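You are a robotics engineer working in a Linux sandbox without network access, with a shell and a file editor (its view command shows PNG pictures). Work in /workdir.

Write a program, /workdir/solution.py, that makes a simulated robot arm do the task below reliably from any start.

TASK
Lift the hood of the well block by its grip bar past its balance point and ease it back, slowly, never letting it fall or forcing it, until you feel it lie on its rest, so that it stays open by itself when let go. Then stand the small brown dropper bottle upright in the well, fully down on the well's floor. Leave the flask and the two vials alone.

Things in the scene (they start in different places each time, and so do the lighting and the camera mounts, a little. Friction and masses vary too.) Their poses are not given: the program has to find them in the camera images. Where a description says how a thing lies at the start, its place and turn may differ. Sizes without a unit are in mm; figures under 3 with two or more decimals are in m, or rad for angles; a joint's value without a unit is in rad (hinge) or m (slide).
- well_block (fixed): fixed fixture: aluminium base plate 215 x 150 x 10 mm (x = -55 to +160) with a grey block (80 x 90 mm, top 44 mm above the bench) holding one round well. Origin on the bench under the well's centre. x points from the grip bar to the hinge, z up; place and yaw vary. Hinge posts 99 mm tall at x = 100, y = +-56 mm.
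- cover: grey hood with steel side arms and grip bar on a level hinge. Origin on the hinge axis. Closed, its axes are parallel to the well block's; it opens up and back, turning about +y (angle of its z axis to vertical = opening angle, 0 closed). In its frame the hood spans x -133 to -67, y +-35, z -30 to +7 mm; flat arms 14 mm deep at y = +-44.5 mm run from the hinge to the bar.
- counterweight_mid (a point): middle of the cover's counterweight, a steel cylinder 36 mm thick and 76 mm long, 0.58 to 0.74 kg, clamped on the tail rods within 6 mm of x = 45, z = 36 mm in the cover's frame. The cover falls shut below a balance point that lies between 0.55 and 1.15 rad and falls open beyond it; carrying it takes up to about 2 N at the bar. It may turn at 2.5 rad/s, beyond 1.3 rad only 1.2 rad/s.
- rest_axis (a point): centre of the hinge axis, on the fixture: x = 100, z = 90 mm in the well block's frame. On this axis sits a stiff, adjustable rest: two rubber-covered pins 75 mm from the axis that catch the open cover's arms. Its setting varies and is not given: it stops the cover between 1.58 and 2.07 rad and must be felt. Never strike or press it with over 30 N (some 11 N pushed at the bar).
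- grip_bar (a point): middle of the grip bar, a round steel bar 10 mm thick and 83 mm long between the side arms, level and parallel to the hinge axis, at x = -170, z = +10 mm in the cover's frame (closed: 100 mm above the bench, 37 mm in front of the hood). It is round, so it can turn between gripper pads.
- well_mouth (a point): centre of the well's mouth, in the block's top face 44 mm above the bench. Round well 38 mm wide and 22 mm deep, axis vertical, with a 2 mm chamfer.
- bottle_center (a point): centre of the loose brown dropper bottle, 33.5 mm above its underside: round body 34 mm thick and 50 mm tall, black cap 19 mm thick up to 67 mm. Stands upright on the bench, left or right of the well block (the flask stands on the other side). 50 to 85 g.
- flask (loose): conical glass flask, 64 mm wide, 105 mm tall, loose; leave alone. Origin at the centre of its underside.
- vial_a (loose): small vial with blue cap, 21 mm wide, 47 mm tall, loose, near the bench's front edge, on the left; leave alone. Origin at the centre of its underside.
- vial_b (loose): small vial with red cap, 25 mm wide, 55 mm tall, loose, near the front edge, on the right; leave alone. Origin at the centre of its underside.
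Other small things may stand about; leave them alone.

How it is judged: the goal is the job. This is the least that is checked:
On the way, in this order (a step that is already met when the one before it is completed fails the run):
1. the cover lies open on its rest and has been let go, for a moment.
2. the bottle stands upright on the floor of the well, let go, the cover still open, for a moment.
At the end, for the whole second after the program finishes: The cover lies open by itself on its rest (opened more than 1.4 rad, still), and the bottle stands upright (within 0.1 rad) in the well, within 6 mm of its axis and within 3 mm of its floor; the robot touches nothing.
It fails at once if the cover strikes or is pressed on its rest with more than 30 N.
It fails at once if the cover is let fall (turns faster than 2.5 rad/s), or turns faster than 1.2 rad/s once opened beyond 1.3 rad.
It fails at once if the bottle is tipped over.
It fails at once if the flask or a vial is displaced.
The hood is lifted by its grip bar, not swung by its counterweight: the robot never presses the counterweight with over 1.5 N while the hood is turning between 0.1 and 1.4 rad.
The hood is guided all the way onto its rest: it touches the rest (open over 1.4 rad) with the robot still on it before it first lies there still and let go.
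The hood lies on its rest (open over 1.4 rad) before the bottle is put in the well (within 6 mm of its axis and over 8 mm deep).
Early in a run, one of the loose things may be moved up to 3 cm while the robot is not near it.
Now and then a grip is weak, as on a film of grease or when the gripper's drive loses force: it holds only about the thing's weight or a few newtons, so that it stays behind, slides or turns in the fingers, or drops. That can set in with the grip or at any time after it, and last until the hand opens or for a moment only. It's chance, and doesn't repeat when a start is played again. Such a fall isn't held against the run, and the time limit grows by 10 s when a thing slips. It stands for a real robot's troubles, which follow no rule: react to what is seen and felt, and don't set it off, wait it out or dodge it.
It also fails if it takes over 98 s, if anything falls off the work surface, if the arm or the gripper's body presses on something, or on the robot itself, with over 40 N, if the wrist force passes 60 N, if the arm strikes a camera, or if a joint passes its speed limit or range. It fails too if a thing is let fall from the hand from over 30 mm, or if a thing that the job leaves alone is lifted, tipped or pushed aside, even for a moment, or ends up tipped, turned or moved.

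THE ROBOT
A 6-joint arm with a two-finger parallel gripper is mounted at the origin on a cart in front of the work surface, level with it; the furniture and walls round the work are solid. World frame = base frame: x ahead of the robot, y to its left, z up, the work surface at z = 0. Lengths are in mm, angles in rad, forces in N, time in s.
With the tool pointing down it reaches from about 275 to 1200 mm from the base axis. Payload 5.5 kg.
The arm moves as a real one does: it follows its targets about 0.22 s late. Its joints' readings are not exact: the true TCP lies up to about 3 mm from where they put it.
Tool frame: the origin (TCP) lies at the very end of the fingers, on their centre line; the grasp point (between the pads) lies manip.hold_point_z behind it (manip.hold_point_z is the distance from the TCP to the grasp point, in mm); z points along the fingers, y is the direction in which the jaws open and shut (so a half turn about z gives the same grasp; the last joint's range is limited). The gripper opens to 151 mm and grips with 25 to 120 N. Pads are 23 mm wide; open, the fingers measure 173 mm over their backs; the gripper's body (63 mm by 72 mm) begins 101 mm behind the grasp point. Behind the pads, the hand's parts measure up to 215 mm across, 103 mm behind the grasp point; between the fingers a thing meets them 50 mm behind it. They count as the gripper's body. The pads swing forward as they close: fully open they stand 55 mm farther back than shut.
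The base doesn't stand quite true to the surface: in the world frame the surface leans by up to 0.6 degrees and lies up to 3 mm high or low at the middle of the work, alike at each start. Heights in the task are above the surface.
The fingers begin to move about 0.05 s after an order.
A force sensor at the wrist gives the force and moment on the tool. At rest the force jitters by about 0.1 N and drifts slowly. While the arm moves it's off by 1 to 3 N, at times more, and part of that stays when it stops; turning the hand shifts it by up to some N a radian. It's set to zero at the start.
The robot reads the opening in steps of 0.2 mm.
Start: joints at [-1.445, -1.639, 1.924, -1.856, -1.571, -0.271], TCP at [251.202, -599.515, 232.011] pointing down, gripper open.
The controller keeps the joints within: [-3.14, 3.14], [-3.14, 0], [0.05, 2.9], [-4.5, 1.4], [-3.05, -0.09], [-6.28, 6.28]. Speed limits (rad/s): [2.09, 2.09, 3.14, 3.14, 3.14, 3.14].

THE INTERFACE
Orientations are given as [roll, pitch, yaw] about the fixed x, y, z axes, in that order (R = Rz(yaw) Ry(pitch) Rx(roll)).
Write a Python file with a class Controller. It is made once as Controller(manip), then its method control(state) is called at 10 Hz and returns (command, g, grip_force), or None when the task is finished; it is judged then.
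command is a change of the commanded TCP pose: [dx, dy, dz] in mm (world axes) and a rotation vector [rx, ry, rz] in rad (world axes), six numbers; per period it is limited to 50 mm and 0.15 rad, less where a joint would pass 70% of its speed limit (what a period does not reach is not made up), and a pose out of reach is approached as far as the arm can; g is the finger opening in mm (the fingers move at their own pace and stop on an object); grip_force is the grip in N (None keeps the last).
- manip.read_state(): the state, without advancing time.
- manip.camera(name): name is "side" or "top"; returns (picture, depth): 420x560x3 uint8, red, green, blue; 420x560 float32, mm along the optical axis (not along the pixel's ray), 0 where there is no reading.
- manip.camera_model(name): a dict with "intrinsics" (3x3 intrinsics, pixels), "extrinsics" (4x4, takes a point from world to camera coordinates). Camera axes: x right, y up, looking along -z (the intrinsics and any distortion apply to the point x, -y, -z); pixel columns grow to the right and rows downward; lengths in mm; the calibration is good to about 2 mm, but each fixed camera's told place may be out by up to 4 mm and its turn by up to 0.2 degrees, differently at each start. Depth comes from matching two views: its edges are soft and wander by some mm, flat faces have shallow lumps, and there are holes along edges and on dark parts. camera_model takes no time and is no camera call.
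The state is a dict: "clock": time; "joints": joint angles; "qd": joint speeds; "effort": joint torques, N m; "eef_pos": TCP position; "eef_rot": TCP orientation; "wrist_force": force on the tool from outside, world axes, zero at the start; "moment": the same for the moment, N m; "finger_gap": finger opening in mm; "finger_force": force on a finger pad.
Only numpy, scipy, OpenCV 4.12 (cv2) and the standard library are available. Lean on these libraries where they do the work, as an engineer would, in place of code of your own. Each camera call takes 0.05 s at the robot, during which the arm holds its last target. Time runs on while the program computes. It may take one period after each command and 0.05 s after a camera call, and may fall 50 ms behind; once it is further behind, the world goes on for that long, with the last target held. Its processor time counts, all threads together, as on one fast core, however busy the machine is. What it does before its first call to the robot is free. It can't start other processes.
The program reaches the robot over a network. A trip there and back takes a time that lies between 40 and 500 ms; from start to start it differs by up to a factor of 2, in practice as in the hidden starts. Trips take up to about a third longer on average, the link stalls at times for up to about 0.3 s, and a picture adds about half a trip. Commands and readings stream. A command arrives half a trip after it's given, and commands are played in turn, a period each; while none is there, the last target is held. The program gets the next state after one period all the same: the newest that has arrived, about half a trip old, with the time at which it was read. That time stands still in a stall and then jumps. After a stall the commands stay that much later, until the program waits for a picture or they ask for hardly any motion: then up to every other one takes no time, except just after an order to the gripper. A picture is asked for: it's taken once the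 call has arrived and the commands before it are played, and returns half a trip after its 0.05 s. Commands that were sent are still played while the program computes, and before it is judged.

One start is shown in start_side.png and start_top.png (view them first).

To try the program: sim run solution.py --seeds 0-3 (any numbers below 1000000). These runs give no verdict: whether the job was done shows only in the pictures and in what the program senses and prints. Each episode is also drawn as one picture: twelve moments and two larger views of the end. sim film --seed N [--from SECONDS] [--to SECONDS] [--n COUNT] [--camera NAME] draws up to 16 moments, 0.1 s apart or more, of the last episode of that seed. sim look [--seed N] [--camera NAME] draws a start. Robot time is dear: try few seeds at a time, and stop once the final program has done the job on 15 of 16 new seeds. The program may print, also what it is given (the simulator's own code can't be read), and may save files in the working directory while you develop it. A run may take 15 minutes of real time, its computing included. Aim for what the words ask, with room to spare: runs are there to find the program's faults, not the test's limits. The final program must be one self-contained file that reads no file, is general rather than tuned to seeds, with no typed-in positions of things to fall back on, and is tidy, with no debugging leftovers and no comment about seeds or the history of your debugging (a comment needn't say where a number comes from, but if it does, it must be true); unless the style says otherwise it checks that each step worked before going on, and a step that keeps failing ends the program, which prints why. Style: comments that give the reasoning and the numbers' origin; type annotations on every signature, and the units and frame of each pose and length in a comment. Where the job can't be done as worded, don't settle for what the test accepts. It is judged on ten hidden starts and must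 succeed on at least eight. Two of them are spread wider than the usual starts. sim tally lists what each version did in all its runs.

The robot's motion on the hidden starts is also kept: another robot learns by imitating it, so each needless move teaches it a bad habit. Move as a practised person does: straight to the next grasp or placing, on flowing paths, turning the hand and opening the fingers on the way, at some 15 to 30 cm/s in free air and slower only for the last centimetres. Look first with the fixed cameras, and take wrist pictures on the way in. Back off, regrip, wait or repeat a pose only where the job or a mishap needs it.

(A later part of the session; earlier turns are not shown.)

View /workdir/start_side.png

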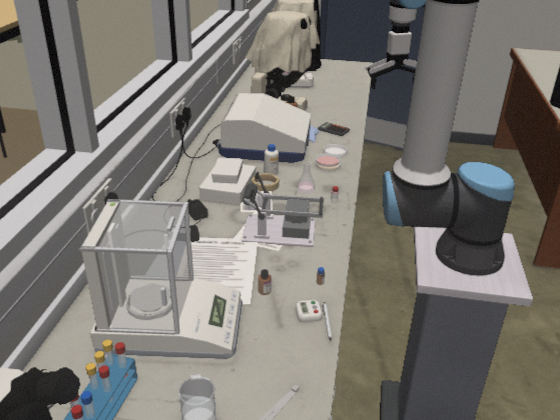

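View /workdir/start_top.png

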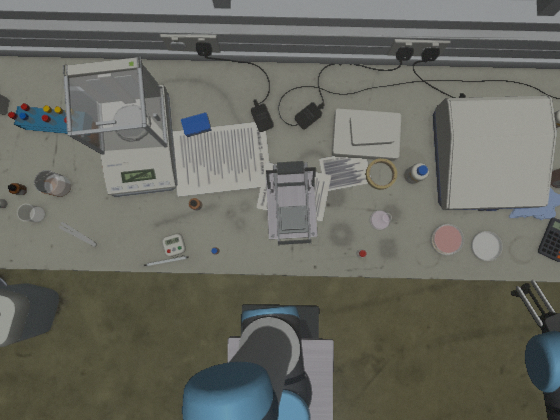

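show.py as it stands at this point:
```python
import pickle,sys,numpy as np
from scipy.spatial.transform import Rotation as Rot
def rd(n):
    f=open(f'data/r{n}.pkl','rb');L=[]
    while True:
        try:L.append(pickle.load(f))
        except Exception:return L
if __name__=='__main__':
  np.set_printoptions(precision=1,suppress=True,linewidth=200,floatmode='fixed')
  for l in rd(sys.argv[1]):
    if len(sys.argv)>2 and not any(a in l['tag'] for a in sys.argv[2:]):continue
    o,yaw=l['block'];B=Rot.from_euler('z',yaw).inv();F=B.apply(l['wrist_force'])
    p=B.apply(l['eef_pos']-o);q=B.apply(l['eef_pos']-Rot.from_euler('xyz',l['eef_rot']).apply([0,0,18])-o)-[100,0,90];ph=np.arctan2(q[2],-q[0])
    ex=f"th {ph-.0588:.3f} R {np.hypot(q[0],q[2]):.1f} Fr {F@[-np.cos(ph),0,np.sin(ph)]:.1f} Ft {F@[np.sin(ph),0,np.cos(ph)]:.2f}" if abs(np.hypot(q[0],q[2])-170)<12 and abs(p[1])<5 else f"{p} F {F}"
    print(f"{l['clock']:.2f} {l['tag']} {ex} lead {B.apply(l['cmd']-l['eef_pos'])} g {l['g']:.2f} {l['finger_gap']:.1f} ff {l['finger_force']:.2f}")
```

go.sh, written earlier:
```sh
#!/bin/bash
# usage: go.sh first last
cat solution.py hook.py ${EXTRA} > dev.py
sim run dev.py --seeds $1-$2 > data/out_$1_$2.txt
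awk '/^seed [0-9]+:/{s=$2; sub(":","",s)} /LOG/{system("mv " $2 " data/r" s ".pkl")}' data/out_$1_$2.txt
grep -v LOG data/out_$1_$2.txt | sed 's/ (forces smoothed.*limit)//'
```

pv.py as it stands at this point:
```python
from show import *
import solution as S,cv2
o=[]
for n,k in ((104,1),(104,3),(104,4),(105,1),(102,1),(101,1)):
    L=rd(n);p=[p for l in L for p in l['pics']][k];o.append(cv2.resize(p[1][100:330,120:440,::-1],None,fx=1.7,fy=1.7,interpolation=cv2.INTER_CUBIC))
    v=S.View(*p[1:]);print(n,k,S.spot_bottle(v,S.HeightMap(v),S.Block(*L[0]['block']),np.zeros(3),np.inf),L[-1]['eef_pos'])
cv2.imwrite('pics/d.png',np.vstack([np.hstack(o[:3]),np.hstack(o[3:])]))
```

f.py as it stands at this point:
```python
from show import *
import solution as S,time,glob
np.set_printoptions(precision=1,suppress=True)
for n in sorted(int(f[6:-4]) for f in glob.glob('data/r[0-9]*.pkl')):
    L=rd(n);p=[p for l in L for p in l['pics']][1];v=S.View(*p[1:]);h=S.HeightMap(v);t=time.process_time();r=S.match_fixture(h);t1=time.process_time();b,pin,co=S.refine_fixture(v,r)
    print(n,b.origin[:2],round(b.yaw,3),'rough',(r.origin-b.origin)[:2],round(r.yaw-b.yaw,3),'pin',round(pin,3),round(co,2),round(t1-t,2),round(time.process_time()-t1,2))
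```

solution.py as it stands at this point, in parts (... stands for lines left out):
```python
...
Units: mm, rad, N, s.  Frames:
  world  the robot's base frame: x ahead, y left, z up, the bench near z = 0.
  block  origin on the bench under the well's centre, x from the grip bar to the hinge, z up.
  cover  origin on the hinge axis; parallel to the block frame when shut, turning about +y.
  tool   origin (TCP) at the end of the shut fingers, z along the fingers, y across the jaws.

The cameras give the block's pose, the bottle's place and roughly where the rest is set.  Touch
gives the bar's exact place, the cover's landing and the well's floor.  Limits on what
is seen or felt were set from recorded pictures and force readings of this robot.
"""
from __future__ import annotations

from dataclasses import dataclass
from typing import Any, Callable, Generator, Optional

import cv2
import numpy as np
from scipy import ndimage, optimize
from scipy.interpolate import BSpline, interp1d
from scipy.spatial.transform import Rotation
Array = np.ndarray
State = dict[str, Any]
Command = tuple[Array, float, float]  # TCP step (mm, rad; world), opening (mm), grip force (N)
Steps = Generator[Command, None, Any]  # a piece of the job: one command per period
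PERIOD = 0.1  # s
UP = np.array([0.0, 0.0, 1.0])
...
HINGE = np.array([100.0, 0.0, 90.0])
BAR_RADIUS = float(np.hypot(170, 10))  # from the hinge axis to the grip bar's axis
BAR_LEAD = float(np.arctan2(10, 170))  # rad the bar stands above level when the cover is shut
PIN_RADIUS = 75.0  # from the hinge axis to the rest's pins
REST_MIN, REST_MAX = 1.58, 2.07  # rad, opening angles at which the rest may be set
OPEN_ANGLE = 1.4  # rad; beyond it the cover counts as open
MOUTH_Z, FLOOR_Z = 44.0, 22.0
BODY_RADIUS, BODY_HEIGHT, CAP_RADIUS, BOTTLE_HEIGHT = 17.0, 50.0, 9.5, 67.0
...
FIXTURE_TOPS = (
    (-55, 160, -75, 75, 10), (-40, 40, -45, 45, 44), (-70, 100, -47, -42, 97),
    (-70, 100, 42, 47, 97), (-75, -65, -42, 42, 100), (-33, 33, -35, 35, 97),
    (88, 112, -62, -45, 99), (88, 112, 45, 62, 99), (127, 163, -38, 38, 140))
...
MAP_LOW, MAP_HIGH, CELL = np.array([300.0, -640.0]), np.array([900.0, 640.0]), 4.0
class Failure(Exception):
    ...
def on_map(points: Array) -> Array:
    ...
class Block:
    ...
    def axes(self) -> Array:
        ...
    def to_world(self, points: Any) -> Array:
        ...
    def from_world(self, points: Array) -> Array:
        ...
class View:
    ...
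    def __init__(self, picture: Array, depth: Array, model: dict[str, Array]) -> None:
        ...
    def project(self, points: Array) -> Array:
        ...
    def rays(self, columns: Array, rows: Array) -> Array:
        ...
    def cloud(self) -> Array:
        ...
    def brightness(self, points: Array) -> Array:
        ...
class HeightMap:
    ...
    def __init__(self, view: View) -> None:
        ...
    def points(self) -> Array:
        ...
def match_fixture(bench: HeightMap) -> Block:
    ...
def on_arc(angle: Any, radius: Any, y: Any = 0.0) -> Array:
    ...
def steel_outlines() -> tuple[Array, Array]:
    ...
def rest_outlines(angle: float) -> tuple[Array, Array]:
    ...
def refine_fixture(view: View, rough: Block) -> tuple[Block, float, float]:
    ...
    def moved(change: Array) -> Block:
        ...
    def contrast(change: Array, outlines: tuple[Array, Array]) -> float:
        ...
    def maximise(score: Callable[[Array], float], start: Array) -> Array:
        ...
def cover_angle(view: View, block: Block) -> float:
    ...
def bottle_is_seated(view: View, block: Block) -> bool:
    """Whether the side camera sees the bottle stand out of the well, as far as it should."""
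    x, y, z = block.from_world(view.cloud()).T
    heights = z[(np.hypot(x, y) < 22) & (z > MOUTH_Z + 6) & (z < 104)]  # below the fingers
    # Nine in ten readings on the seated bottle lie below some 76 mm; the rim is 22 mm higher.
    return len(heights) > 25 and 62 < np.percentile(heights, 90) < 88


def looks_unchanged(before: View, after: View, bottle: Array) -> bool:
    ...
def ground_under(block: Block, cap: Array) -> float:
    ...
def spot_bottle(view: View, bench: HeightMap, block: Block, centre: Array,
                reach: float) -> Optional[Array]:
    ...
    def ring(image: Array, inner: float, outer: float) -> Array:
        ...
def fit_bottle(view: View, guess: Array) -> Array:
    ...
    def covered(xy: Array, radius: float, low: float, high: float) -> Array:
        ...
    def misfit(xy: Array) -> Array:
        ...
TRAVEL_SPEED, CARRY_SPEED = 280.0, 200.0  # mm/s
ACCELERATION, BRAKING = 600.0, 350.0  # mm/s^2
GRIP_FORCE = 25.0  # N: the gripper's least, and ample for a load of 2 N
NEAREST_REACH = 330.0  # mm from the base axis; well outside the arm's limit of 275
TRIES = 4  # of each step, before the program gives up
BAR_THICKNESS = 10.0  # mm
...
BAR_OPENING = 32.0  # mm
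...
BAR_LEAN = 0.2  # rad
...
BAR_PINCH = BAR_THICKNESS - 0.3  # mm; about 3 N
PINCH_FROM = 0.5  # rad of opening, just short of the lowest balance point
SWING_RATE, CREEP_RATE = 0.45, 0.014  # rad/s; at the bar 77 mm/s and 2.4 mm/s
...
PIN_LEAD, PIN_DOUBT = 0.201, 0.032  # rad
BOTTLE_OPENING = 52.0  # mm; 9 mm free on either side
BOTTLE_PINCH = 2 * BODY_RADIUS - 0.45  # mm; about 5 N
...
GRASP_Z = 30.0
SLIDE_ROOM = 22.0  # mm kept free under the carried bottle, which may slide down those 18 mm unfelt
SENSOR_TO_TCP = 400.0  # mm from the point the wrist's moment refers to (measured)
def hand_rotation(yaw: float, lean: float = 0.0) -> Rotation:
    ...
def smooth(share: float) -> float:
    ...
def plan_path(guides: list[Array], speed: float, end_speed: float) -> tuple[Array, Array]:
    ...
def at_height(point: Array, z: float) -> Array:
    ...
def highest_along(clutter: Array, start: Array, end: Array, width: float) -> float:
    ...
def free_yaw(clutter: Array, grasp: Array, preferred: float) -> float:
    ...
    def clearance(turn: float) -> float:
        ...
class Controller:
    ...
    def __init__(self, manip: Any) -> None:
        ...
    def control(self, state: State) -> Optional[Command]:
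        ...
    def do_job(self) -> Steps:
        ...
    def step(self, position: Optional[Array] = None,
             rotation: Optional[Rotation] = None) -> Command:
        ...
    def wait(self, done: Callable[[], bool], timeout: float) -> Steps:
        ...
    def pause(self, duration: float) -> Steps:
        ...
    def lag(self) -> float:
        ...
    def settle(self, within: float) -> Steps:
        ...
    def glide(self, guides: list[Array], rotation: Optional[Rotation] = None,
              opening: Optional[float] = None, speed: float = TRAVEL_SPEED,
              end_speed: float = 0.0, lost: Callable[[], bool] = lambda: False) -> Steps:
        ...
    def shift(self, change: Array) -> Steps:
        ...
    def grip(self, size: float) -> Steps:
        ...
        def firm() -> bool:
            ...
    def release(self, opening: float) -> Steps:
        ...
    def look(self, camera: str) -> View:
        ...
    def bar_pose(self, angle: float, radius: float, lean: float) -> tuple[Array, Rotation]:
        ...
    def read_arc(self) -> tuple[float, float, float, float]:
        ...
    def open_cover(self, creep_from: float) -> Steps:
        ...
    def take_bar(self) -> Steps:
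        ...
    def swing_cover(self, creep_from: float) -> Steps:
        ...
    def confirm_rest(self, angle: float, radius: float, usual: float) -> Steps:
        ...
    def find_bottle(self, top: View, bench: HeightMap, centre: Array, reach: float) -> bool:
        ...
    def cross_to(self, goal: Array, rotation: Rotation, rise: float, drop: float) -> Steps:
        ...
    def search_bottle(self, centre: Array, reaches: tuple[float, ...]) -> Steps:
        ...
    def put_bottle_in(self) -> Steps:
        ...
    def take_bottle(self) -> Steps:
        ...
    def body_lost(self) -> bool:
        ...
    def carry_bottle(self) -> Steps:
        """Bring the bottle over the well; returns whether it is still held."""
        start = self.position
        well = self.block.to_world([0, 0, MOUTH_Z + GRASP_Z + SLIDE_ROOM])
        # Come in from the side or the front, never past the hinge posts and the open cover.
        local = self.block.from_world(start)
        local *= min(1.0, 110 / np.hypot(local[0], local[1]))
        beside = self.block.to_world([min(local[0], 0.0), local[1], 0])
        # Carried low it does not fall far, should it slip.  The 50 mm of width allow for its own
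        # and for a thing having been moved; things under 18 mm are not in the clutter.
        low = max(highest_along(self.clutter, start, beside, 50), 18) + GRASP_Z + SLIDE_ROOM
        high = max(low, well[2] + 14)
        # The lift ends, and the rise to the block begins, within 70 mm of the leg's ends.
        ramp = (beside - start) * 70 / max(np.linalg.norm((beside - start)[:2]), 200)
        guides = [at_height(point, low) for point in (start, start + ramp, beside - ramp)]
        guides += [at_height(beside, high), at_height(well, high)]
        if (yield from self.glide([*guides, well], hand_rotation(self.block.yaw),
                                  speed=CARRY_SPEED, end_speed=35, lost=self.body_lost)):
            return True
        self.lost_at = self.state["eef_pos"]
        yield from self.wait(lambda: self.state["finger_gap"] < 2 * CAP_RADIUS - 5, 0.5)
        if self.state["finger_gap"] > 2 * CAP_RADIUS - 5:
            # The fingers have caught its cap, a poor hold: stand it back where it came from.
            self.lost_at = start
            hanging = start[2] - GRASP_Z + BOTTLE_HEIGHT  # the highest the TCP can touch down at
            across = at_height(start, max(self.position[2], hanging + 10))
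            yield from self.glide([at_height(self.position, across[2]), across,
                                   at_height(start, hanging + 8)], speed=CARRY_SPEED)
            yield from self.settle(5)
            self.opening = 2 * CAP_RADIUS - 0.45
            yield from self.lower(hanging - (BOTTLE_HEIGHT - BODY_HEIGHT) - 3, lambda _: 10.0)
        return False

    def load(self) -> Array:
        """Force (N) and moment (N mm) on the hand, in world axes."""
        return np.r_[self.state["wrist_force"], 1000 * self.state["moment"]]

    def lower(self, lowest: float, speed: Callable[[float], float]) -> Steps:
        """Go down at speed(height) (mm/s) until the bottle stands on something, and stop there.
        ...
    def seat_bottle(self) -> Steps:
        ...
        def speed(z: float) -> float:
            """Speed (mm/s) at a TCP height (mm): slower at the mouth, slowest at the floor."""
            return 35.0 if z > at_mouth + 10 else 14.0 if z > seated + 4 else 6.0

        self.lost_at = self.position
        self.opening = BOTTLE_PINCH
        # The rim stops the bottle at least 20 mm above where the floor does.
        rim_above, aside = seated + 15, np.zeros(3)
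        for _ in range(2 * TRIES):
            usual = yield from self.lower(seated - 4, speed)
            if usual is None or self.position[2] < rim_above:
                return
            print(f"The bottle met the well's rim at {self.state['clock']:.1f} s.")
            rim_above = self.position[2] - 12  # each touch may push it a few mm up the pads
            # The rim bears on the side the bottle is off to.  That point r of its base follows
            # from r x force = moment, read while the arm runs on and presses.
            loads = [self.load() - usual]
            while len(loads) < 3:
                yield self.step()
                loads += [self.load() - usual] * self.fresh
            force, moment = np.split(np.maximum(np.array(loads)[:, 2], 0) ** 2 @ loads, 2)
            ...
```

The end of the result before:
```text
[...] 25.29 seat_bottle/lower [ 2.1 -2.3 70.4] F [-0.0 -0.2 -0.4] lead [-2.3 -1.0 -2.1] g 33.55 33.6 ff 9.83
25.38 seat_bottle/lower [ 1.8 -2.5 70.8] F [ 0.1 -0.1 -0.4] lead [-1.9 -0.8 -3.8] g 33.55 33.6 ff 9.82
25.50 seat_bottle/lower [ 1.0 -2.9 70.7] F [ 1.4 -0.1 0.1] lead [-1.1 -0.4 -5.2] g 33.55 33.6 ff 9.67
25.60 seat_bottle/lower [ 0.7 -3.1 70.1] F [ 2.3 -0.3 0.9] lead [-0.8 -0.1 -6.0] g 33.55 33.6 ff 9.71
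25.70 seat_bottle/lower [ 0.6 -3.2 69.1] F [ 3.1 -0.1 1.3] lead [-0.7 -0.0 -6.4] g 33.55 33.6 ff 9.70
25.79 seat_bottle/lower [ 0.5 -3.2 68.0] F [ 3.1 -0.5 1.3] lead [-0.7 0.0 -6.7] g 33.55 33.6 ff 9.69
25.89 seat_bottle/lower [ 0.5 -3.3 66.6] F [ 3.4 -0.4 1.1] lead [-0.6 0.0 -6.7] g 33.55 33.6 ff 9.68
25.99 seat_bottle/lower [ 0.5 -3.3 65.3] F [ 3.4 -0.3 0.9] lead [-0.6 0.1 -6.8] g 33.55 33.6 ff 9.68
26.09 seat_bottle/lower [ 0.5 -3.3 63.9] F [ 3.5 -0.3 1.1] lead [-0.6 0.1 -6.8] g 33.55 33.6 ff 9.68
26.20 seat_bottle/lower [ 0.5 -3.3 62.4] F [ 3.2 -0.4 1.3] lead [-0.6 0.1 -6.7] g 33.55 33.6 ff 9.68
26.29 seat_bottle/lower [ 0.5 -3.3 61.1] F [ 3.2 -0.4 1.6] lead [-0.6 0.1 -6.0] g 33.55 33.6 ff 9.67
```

```bash
cd /workdir; python3 - <<'E'
s=open('solution.py').read()
a="            force, moment = np.split(np.maximum("
s=s.replace(a,"            if loads[1][2] < 1.5:\n                continue  # the press has let up at once: the chamfer has guided it in\n"+a)
open('solution.py','w').write(s)
E
for n in 101 104 105; do ./go.sh $n $n | grep -v -e drawn -e printed -e '1 run'; done; python3 summ.py 101 104 105
cat > inj.py <<'E'

_B2=Controller
class Controller(_B2):
    _once=True;_act=False
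    def carry_bottle(s):
        global ACCELERATION
        if s._once: s._once=False;s._act=True;ACCELERATION=40.
        return (yield from super().carry_bottle())
    def control(s,st):
        global ACCELERATION
        r=super().control(st)
        if s._act and r is not None:
            ACCELERATION=600.
            if st['eef_pos'][2]<39: return r[0],36,r[2]
            s._act=False
        return r
E
EXTRA=inj.py ./go.sh 15 15; python3 show.py 15 carry lower release | tr -s ' ' | awk 'NR%2==0' | sed -n '2,40p' | cut -c1-110
```

```text
seed 101: ran (26.73 s, 0.28 s of it while the program computed)
  peaks: {'wrist_N': 11.83, 'joint_speed': 0.32}
    Done at 25.2 s: cover on its rest, bottle in the well.
seed 104: ran (28.02 s, 0.41 s of it while the program computed)
  peaks: {'wrist_N': 8.42, 'joint_speed': 0.38}
    Done at 26.4 s: cover on its rest, bottle in the well.
seed 105: ran (27.69 s, 0.28 s of it while the program computed)
  peaks: {'wrist_N': 10.01, 'joint_speed': 0.48}
    Done at 26.1 s: cover on its rest, bottle in the well.
101: T 25.2 blk [527.1 -10.3] 0.06 e 1.7 barF 9 Fr -3..5 R 172.7 | rest 1.769 lead 0.196 lean 1.2 press -2.5 nconf 1 creep 2.6 ff 2.9 | floor 1.4 F [-6.9  0.4 10.4] latF 0.9 ff 5.0 well 91 hood 0 top [63.8 74.  82. ] side@23 0.1 h 109 dyaw -0.0 bot [104.6 247.2] carry ff 24 ststs
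104: T 26.4 blk [500.3  -5.1] -0.22 e 5.4 barF 2 Fr -6..2 R 172.8 | rest 1.723 lead 0.199 lean 1.1 press -2.2 nconf 1 creep 2.7 ff 2.9 | floor 0.4 F [-0.1  0.9  8.5] latF 0.5 ff 5.0 well 65 hood 0 top [59.  67.9 78.1] side@23 0.1 h 109 dyaw -0.0 bot [ 115.9 -205.9] carry ff 25 ststts
105: T 26.1 blk [482.8 141.6] 0.00 e -2.2 barF 10 Fr -3..1 R 172.8 | rest 1.871 lead 0.194 lean 1.5 press -2.3 nconf 1 creep 2.7 ff 2.6 | floor 1.5 F [-4.9 -0.1  8.5] latF 0.6 ff 4.7 well 123 hood 1 top [67.6 80.4 89.8] side@23 0.1 h 109 dyaw 0.0 bot [ 60.6 224.7] carry ff 24 ststs
seed 15: ran (38.13 s, 0.42 s of it while the program computed)
  peaks: {'wrist_N': 33.8, 'joint_speed': 0.42}
  printed:
    The bottle got away at 25.0 s.
    Done at 36.5 s: cover on its rest, bottle in the well.
seed 15 drawn, picture: /workdir/pics/film_41_15.png
1 run
19.05 carry_bottle/glide [ 52.4 -297.4 30.3] F [-1.9 0.5 8.7] lead [-0.1 0.0 0.2] g 0.00 32.3 ff 24.70
19.25 carry_bottle/glide [ 52.4 -297.5 30.2] F [ 0.1 -0.2 -0.0] lead [-0.1 0.1 1.6] g 0.00 35.7 ff 0.16
19.46 carry_bottle/glide [ 52.2 -297.4 30.5] F [-0.1 0.0 0.1] lead [-0.0 0.1 4.5] g 0.00 35.9 ff 0.00
19.65 carry_bottle/glide [ 52.2 -297.4 31.9] F [ 0.0 -0.2 0.3] lead [-0.1 0.5 7.8] g 0.00 35.9 ff 0.00
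19.86 carry_bottle/glide [ 52.2 -297.2 35.0] F [-0.2 0.1 -0.1] lead [-0.4 1.5 10.9] g 0.00 35.9 ff 0.00
20.06 carry_bottle/glide [ 52.1 -296.8 39.6] F [-0.0 -0.1 -0.2] lead [-0.9 3.4 13.5] g 0.00 35.9 ff 0.00
20.26 carry_bottle/glide [ 51.8 -295.6 45.7] F [-0.4 -0.3 3.5] lead [-1.6 5.7 13.3] g 0.00 29.8 ff 1.72
20.46 carry_bottle/wait [ 51.1 -293.3 52.4] F [-0.0 0.0 -1.0] lead [-0.9 3.4 6.6] g 0.00 24.2 ff 25.15
20.66 carry_bottle/wait [ 50.4 -290.8 57.4] F [-0.1 -0.3 -0.2] lead [-0.3 0.9 1.7] g 0.00 24.2 ff 25.16
20.86 carry_bottle/wait [ 50.2 -290.0 58.7] F [ 0.1 -0.1 -0.6] lead [-0.0 0.1 0.4] g 0.00 24.2 ff 25.16
21.06 carry_bottle/glide [ 50.1 -289.9 58.9] F [ 0.2 -0.2 -0.7] lead [ 0.1 -0.4 9.3] g 0.00 24.2 ff 25.16
21.24 carry_bottle/glide [ 50.0 -289.8 59.7] F [ 0.2 -0.2 -1.1] lead [ 1.1 -3.7 17.3] g 0.00 24.2 ff 25.16
21.46 carry_bottle/glide [ 50.3 -290.6 68.0] F [ 0.2 0.4 -0.7] lead [ 1.9 -6.8 7.0] g 0.00 24.2 ff 25.16
21.76 carry_bottle/lower [ 51.8 -295.7 75.1] F [-0.2 -0.2 -0.6] lead [ 0.4 -1.7 -2.1] g 18.55 24.2 ff 25.16
21.96 carry_bottle/lower [ 52.1 -297.0 74.6] F [-0.2 0.1 -0.7] lead [ 0.1 -0.4 -3.6] g 18.55 24.2 ff 25.16
22.16 carry_bottle/lower [ 52.2 -297.3 73.1] F [ 0.1 -0.3 -0.5] lead [ 0.1 -0.1 -4.1] g 18.55 24.2 ff 25.16
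22.36 carry_bottle/lower [ 52.2 -297.4 71.2] F [ 0.3 -0.1 -0.3] lead [ 0.1 -0.0 -4.2] g 18.55 24.2 ff 25.16
22.54 carry_bottle/lower [ 52.2 -297.4 69.4] F [ 0.3 -0.1 -0.3] lead [ 0.0 -0.0 -4.4] g 18.55 24.2 ff 25.16
22.76 carry_bottle/lower [ 52.2 -297.4 67.2] F [-0.1 0.1 -0.8] lead [ 0.1 -0.0 -4.2] g 18.55 24.2 ff 25.16
22.96 carry_bottle/lower [ 52.2 -297.4 65.2] F [ 0.2 -0.1 -0.3] lead [ 0.1 -0.0 -4.2] g 18.55 24.2 ff 25.16
23.16 carry_bottle/lower [ 52.2 -297.4 63.3] F [ 0.1 0.1 -0.6] lead [ 0.1 -0.0 -4.3] g 18.55 24.2 ff 25.16
23.34 carry_bottle/lower [ 52.2 -297.4 61.4] F [-0.2 -0.0 -0.8] lead [ 0.1 -0.0 -4.4] g 18.55 24.2 ff 25.16
23.54 carry_bottle/lower [ 52.2 -297.4 59.4] F [ 0.1 -0.1 -0.6] lead [ 0.1 -0.0 -4.4] g 18.55 24.2 ff 25.16
23.76 carry_bottle/lower [ 52.2 -297.4 57.3] F [-0.0 -0.2 -0.5] lead [ 0.1 -0.0 -4.3] g 18.55 24.2 ff 25.16
23.96 carry_bottle/lower [ 52.2 -297.4 55.3] F [ 0.1 0.1 -0.5] lead [ 0.1 -0.0 -4.3] g 18.55 24.2 ff 25.16
24.16 carry_bottle/lower [ 52.2 -297.4 53.3] F [ 0.2 -0.1 -0.5] lead [ 0.1 -0.0 -4.3] g 18.55 24.2 ff 25.16
24.36 carry_bottle/lower [ 52.2 -297.4 51.2] F [-0.3 -0.1 -0.4] lead [ 0.1 -0.0 -4.2] g 18.55 24.2 ff 25.16
24.54 carry_bottle/lower [ 52.2 -297.4 49.4] F [ 0.1 -0.0 -0.7] lead [ 0.1 -0.0 -4.4] g 18.55 24.2 ff 25.16
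24.74 carry_bottle/lower [ 52.2 -297.4 47.4] F [ 0.1 0.2 -0.6] lead [ 0.1 -0.0 -4.4] g 18.55 24.2 ff 25.16
24.96 release/wait [ 52.8 -297.8 46.0] F [-5.0 2.6 22.7] lead [-0.6 0.4 0.3] g 52.00 24.4 ff 31.87
25.16 release/wait [ 53.4 -297.9 45.9] F [0.8 0.9 7.1] lead [-1.1 0.5 0.4] g 52.00 28.0 ff 4.77
29.72 carry_bottle/glide [ 52.0 -299.3 30.3] F [-2.3 1.1 7.8] lead [-0.2 0.2 2.6] g 0.00 32.3 ff 24.55
29.92 carry_bottle/glide [ 52.0 -299.3 30.3] F [-2.8 1.3 8.6] lead [-1.5 4.9 24.1] g 0.00 32.3 ff 24.65
30.12 carry_bottle/glide [ 51.6 -298.9 33.2] F [ 0.2 -0.4 -1.3] lead [-6.4 24.1 35.9] g 0.00 32.3 ff 25.21
30.32 carry_bottle/glide [ 50.6 -294.7 48.8] F [ 0.5 -0.6 -0.3] lead [-15.2 55.9 21.2] g 0.00 32.3 ff 25.21
30.52 carry_bottle/glide [ 46.6 -278.4 63.9] F [ 0.4 -0.9 -0.3] lead [-21.4 77.4 6.1] g 0.00 32.3 ff 25.21
30.72 carry_bottle/glide [ 38.4 -247.6 68.9] F [-0.0 -0.5 -0.1] lead [-23.2 83.4 9.7] g 0.00 32.3 ff 25.21
30.92 carry_bottle/glide [ 28.5 -211.2 70.4] F [ 0.0 -1.0 0.7] lead [-22.1 80.9 25.7] g 0.00 32.3 ff 25.21
31.12 carry_bottle/glide [ 18.5 -174.6 77.1] F [ 0.5 0.3 -0.9] lead [-17.1 81.5 29.9] g 0.00 32.3 ff 25.21
```

```bash
cd /workdir; python3 - <<'E'
s=open('solution.py').read()
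def between(a,b,new):
    global s
    i=s.index(a);j=s.index(b,i) if b else len(s);s=s[:i]+new+s[j:]
between('''        if self.state["finger_gap"] > 2 * CAP_RADIUS - 5:''','    def load(self)','''        if self.state["finger_gap"] > 2 * CAP_RADIUS - 5:
            yield from self.stand_back(start)
        return False

    def stand_back(self, grasp: Array) -> Steps:
        """Return a bottle that hangs by its cap or shoulder to the grasp (world; mm) it left."""
        self.lost_at = grasp
        highest = grasp[2] - GRASP_Z + BOTTLE_HEIGHT  # the TCP's highest at touchdown
        across = at_height(grasp, max(self.position[2], highest + 10))
        yield from self.glide([at_height(self.position, across[2]), across,
                               at_height(grasp, highest + 4)], speed=CARRY_SPEED)
        yield from self.settle(5)
        # Giving back most of the pads' squeeze leaves a light pinch.
        self.opening = self.state["finger_gap"] + 0.045 * self.state["finger_force"]
        yield from self.lower(grasp[2] + 8, lambda _: 12.0)

''')
s=s.replace("""Touch
gives the bar's exact place, the cover's landing and the well's floor.  Limits on what
is seen or felt were set from recorded pictures and force readings of this robot.""","""Touch
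gives the bar's exact place, the cover's landing and the well's floor.  Limits on what is seen or
felt were set from recorded pictures and force readings of this robot.""")
s=s.replace("Nine in ten readings on the seated bottle lie below some 76 mm; the rim is 22 mm higher.","Nine in ten readings on the seated bottle lie below some 75 mm; the rim is 22 mm higher.").replace("and 62 < np.percentile(heights, 90)","and 58 < np.percentile(heights, 90)")
open('solution.py','w').write(s)
E
awk 'length>100{print FILENAME":"FNR": "length}' solution.py; md5sum solution.py; sim run solution.py --seeds 200-207 | grep -v printed | sed 's/ (forces smoothed.*limit)//'
```

```text
c966f8f5277341dfa6d0851360bc4813  solution.py
seed 200: ran (27.87 s, 0.32 s of it while the program computed)
  peaks: {'wrist_N': 11.53, 'joint_speed': 0.36}
    Done at 26.2 s: cover on its rest, bottle in the well.
seed 201: ran (27.82 s, 0.31 s of it while the program computed)
  peaks: {'wrist_N': 9.15, 'joint_speed': 0.32}
    Done at 26.3 s: cover on its rest, bottle in the well.
seed 202: ran (26.42 s, 0.33 s of it while the program computed)
  peaks: {'wrist_N': 11.47, 'joint_speed': 0.24}
    Done at 24.8 s: cover on its rest, bottle in the well.
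seed 203: ran (29.67 s, 0.48 s of it while the program computed)
  peaks: {'wrist_N': 12.76, 'joint_speed': 0.4}
    Done at 28.1 s: cover on its rest, bottle in the well.
seed 204: ran (30.41 s, 0.28 s of it while the program computed)
  peaks: {'wrist_N': 16.77, 'joint_speed': 0.43}
    Done at 28.8 s: cover on its rest, bottle in the well.
seed 205: ran (29.93 s, 0.29 s of it while the program computed)
  peaks: {'wrist_N': 9.81, 'joint_speed': 0.39}
    Done at 28.3 s: cover on its rest, bottle in the well.
seed 206: ran (27.08 s, 0.33 s of it while the program computed)
  peaks: {'wrist_N': 9.75, 'joint_speed': 0.39}
    Done at 25.5 s: cover on its rest, bottle in the well.
seed 207: ran (24.61 s, 0.35 s of it while the program computed)
  peaks: {'wrist_N': 15.0, 'joint_speed': 0.37}
    Done at 23.1 s: cover on its rest, bottle in the well.
seed 200 drawn, picture: /workdir/pics/film_49_200.png
seed 201 drawn, picture: /workdir/pics/film_49_201.png
seed 202 drawn, picture: /workdir/pics/film_49_202.png
seed 203 drawn, picture: /workdir/pics/film_49_203.png
seed 204 drawn, picture: /workdir/pics/film_49_204.png
seed 205 drawn, picture: /workdir/pics/film_49_205.png
seed 206 drawn, picture: /workdir/pics/film_49_206.png
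seed 207 drawn, picture: /workdir/pics/film_49_207.png
8 run
```

```bash
cd /workdir; sim run solution.py --seeds 208-215 | grep -v -e printed -e drawn | sed 's/ (forces smoothed.*limit)//'
python3 - <<'E'
import cv2,glob,numpy as np
o=[];t=[]
for n in range(200,216):
    im=cv2.imread(glob.glob(f'pics/film_*_{n}.png')[0]);c=cv2.resize(im[800:1030,770:1000],(400,400),interpolation=cv2.INTER_CUBIC);cv2.putText(c,str(n),(5,25),0,.8,(0,255,255),2);o.append(c)
cv2.imwrite('pics/d.png',np.vstack([np.hstack(o[i:i+4]) for i in range(0,16,4)]))
E
```

View /workdir/pics/d.png

```text
seed 208: ran (27.83 s, 0.34 s of it while the program computed)
  peaks: {'wrist_N': 12.95, 'joint_speed': 0.3}
    Done at 26.2 s: cover on its rest, bottle in the well.
seed 209: ran (26.97 s, 0.37 s of it while the program computed)
  peaks: {'wrist_N': 12.21, 'joint_speed': 0.38}
    Done at 25.4 s: cover on its rest, bottle in the well.
seed 210: ran (26.67 s, 0.38 s of it while the program computed)
  peaks: {'wrist_N': 13.09, 'joint_speed': 0.29}
    Done at 25.0 s: cover on its rest, bottle in the well.
seed 211: ran (26.99 s, 0.4 s of it while the program computed)
  peaks: {'wrist_N': 12.27, 'joint_speed': 0.23}
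    Done at 25.4 s: cover on its rest, bottle in the well.
seed 212: ran (27.48 s, 0.33 s of it while the program computed)
  peaks: {'wrist_N': 12.09, 'joint_speed': 0.33}
    Done at 25.9 s: cover on its rest, bottle in the well.
seed 213: ran (30.96 s, 0.31 s of it while the program computed)
  peaks: {'wrist_N': 9.43, 'joint_speed': 0.42}
    The bottle met the well's rim at 25.3 s.
    Done at 29.4 s: cover on its rest, bottle in the well.
seed 214: ran (26.94 s, 0.33 s of it while the program computed)
  peaks: {'wrist_N': 9.72, 'joint_speed': 0.3}
    Done at 25.4 s: cover on its rest, bottle in the well.
seed 215: ran (27.72 s, 0.34 s of it while the program computed)
  peaks: {'wrist_N': 9.04, 'joint_speed': 0.31}
    Done at 26.1 s: cover on its rest, bottle in the well.
8 run
```

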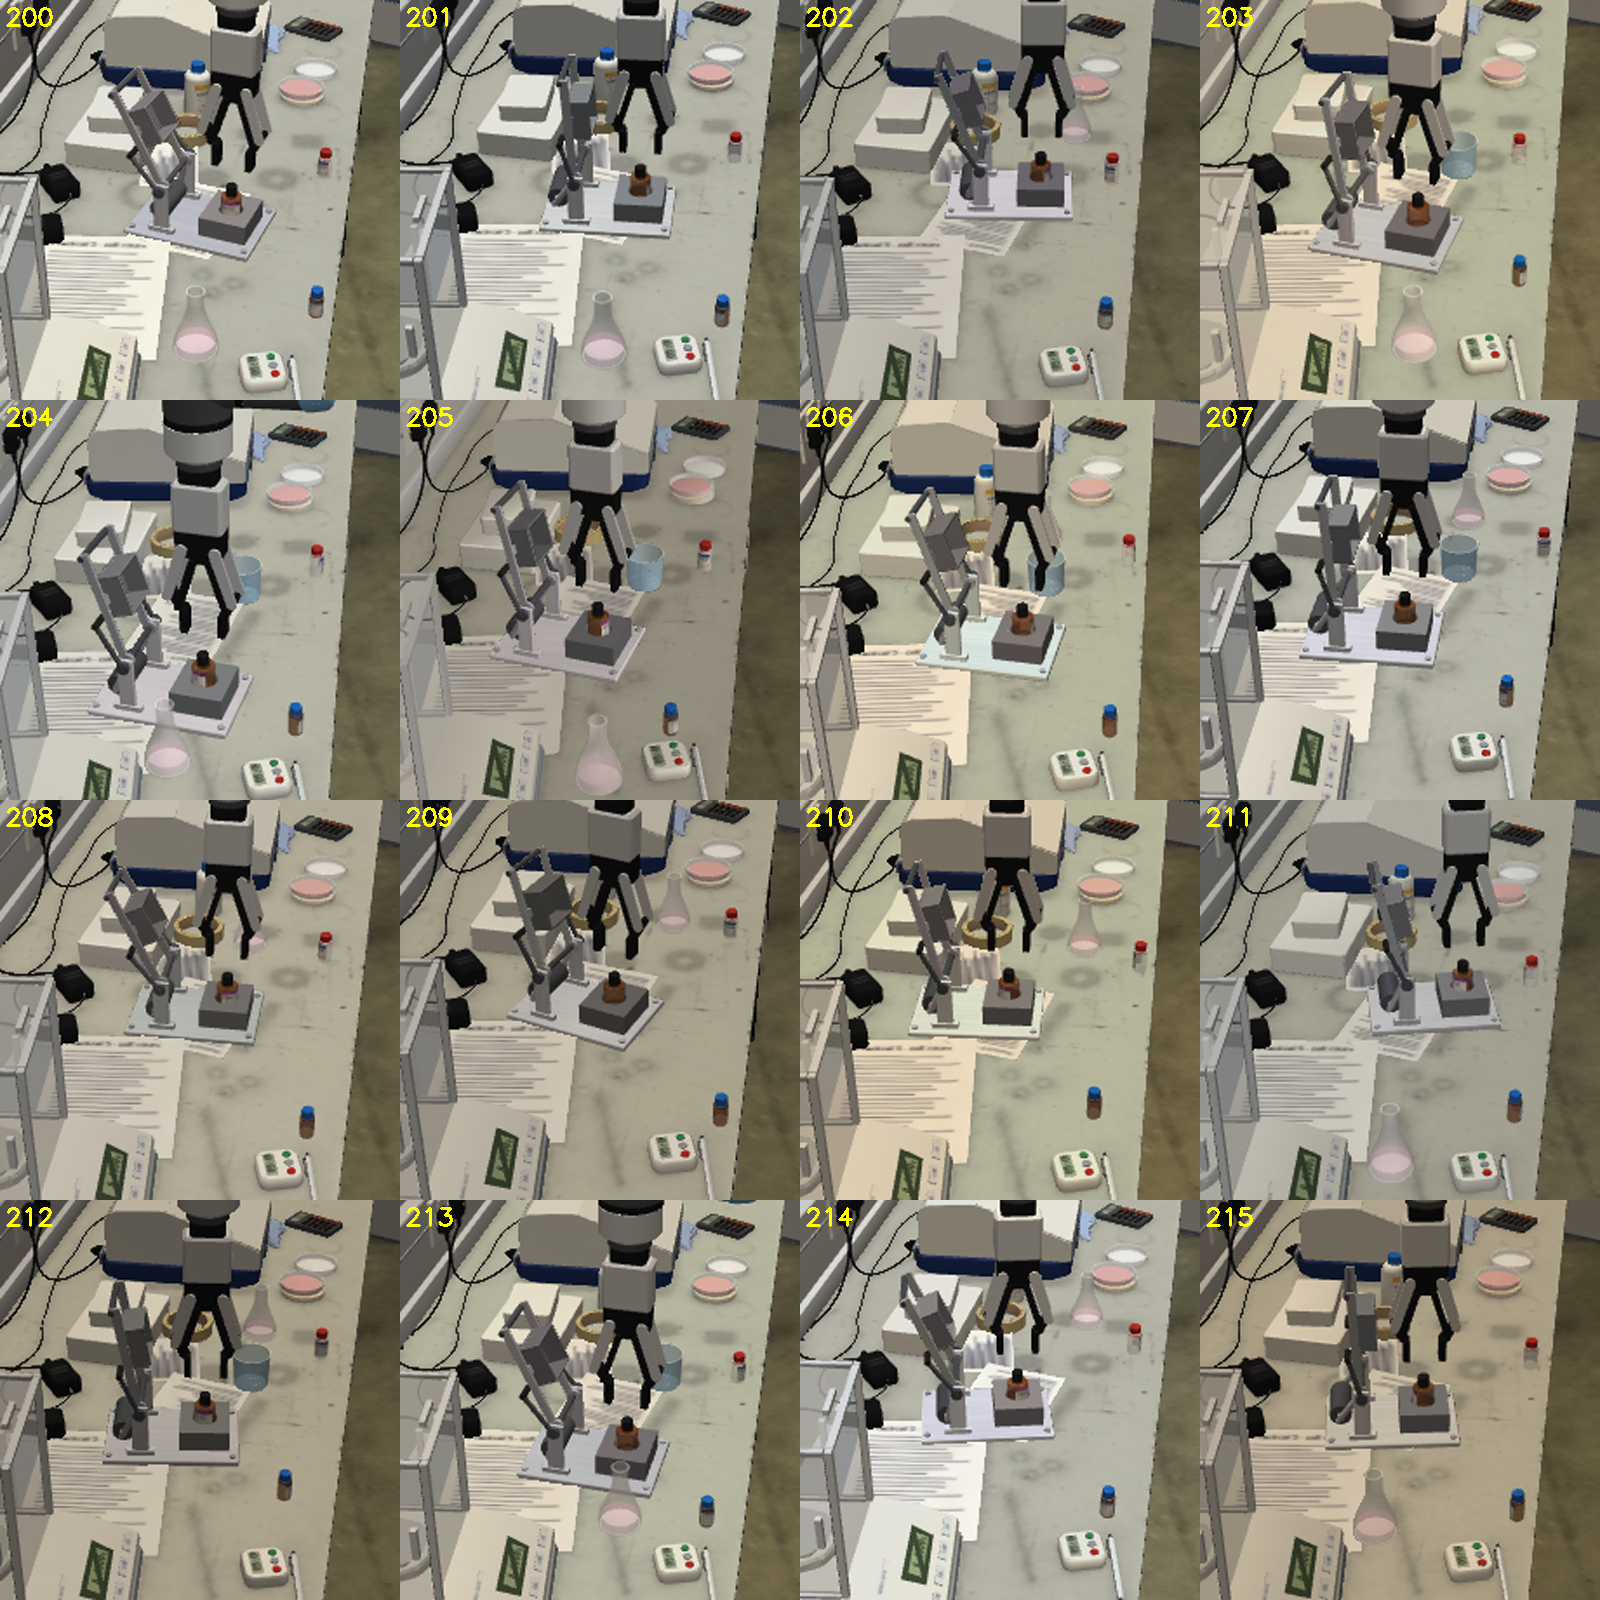

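```bash
cd /workdir; sim film --seed 204 --from 15 --to 26 --n 12 --camera side; sim tally | tail -20; python3 - <<'E'
import ast,glob
t=ast.parse(open('solution.py').read())
for f in ast.walk(t):
    if isinstance(f,ast.FunctionDef) and (f.returns is None or any(a.annotation is None and a.arg!='self' for a in f.args.args)):print('unannotated',f.name)
names=[n.id for n in ast.walk(t) if isinstance(n,ast.Name)];print('unused',[n for n in set(names) if n.isupper() and names.count(n)==1])
from show import *
import solution as S
W=[];P=[]
for f in glob.glob('data/r[0-9]*.pkl'):
    L=rd(f[6:-4]);B=S.Block(*L[-1]['block']);A=[]
    idx=[i for i,l in enumerate(L) if 'swing' in l['tag'] or 'confirm' in l['tag']]
    for l in L[idx[0]:idx[-1]+6]:
        q=B.from_world(l['eef_pos']-Rot.from_euler('xyz',l['eef_rot']).apply([0,0,18]))-S.HINGE;ph=np.arctan2(q[2],-q[0]);A.append((l['clock'],ph,(l['wrist_force']@B.axes())@[np.sin(ph),0,np.cos(ph)]))
    A=np.array(A);A=A[np.r_[True,np.diff(A[:,0])>0]];k=A[1:,1]>1.3;W.append((np.diff(A[:,1])/np.diff(A[:,0]))[k].max());P.append(-A[-12:,2].min())
print(len(W),max(W),max(P))
E
grep -n -i -E 'seed|debug' solution.py; md5sum solution.py; wc -l solution.py
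```

View /workdir/pics/part_204_0.png

```text
picture: /workdir/pics/part_1_204.png
versions 1-1: 1 runs
version 2, probe.py: 11 runs, on seeds 1-11; peak wrist force 0 N, highest fall 0 mm, largest shift of a thing to be left alone 0 mm
version 3, exp1.py: 1 runs, on seeds 0; peak wrist force 60 N, highest fall 0 mm, largest shift of a thing to be left alone 0 mm
version 4, dev.py: 1 runs, on seeds 0; peak wrist force 61 N, highest fall 15 mm, largest shift of a thing to be left alone 0 mm
version 5, dev.py: 4 runs, on seeds 0-3; peak wrist force 34 N, highest fall 0 mm, largest shift of a thing to be left alone 0 mm
version 6, dev.py: 8 runs, on seeds 4-11; peak wrist force 17 N, highest fall 0 mm, largest shift of a thing to be left alone 0 mm
version 7, dev.py: 1 runs, on seeds 12; peak wrist force 16 N, highest fall 0 mm, largest shift of a thing to be left alone 0 mm
version 8, dev.py: 1 runs, on seeds 13; peak wrist force 12 N, highest fall 47 mm, largest shift of a thing to be left alone 0 mm
version 9, dev.py: 1 runs, on seeds 14; peak wrist force 10 N, highest fall 28 mm, largest shift of a thing to be left alone 0 mm
version 10, dev.py: 8 runs, on seeds 100-107; peak wrist force 26 N, highest fall 0 mm, largest shift of a thing to be left alone 0 mm
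version 11, dev.py: 3 runs, on seeds 101,104-105; peak wrist force 12 N, highest fall 0 mm, largest shift of a thing to be left alone 0 mm
version 12, dev.py: 1 runs, on seeds 15; peak wrist force 34 N, highest fall 0 mm, largest shift of a thing to be left alone 0 mm
version 13, solution.py as it stands: 16 runs, on seeds 200-215; peak wrist force 17 N, highest fall 0 mm, largest shift of a thing to be left alone 0 mm
unused []
24 0.45270181659650405 3.1573026100923958
c966f8f5277341dfa6d0851360bc4813  solution.py
863 solution.py
```

```text
The path /workdir/pics/part_204_0.png does not exist. Please provide a valid path.
```

View /workdir/pics/part_1_204.png

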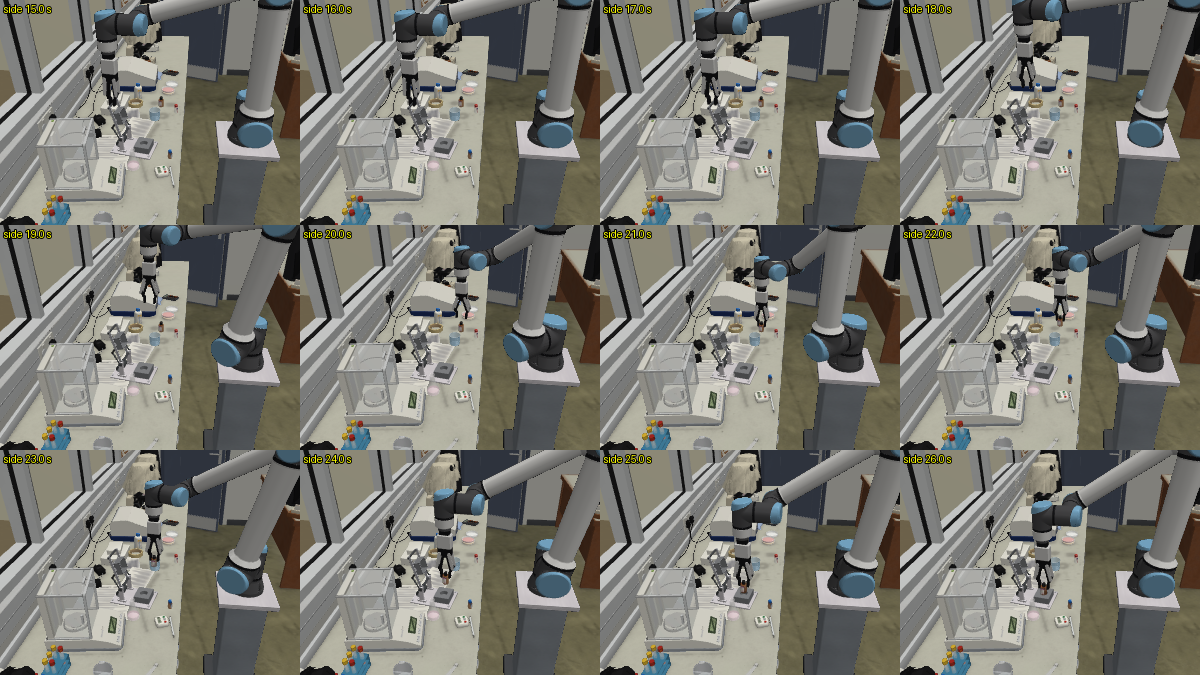

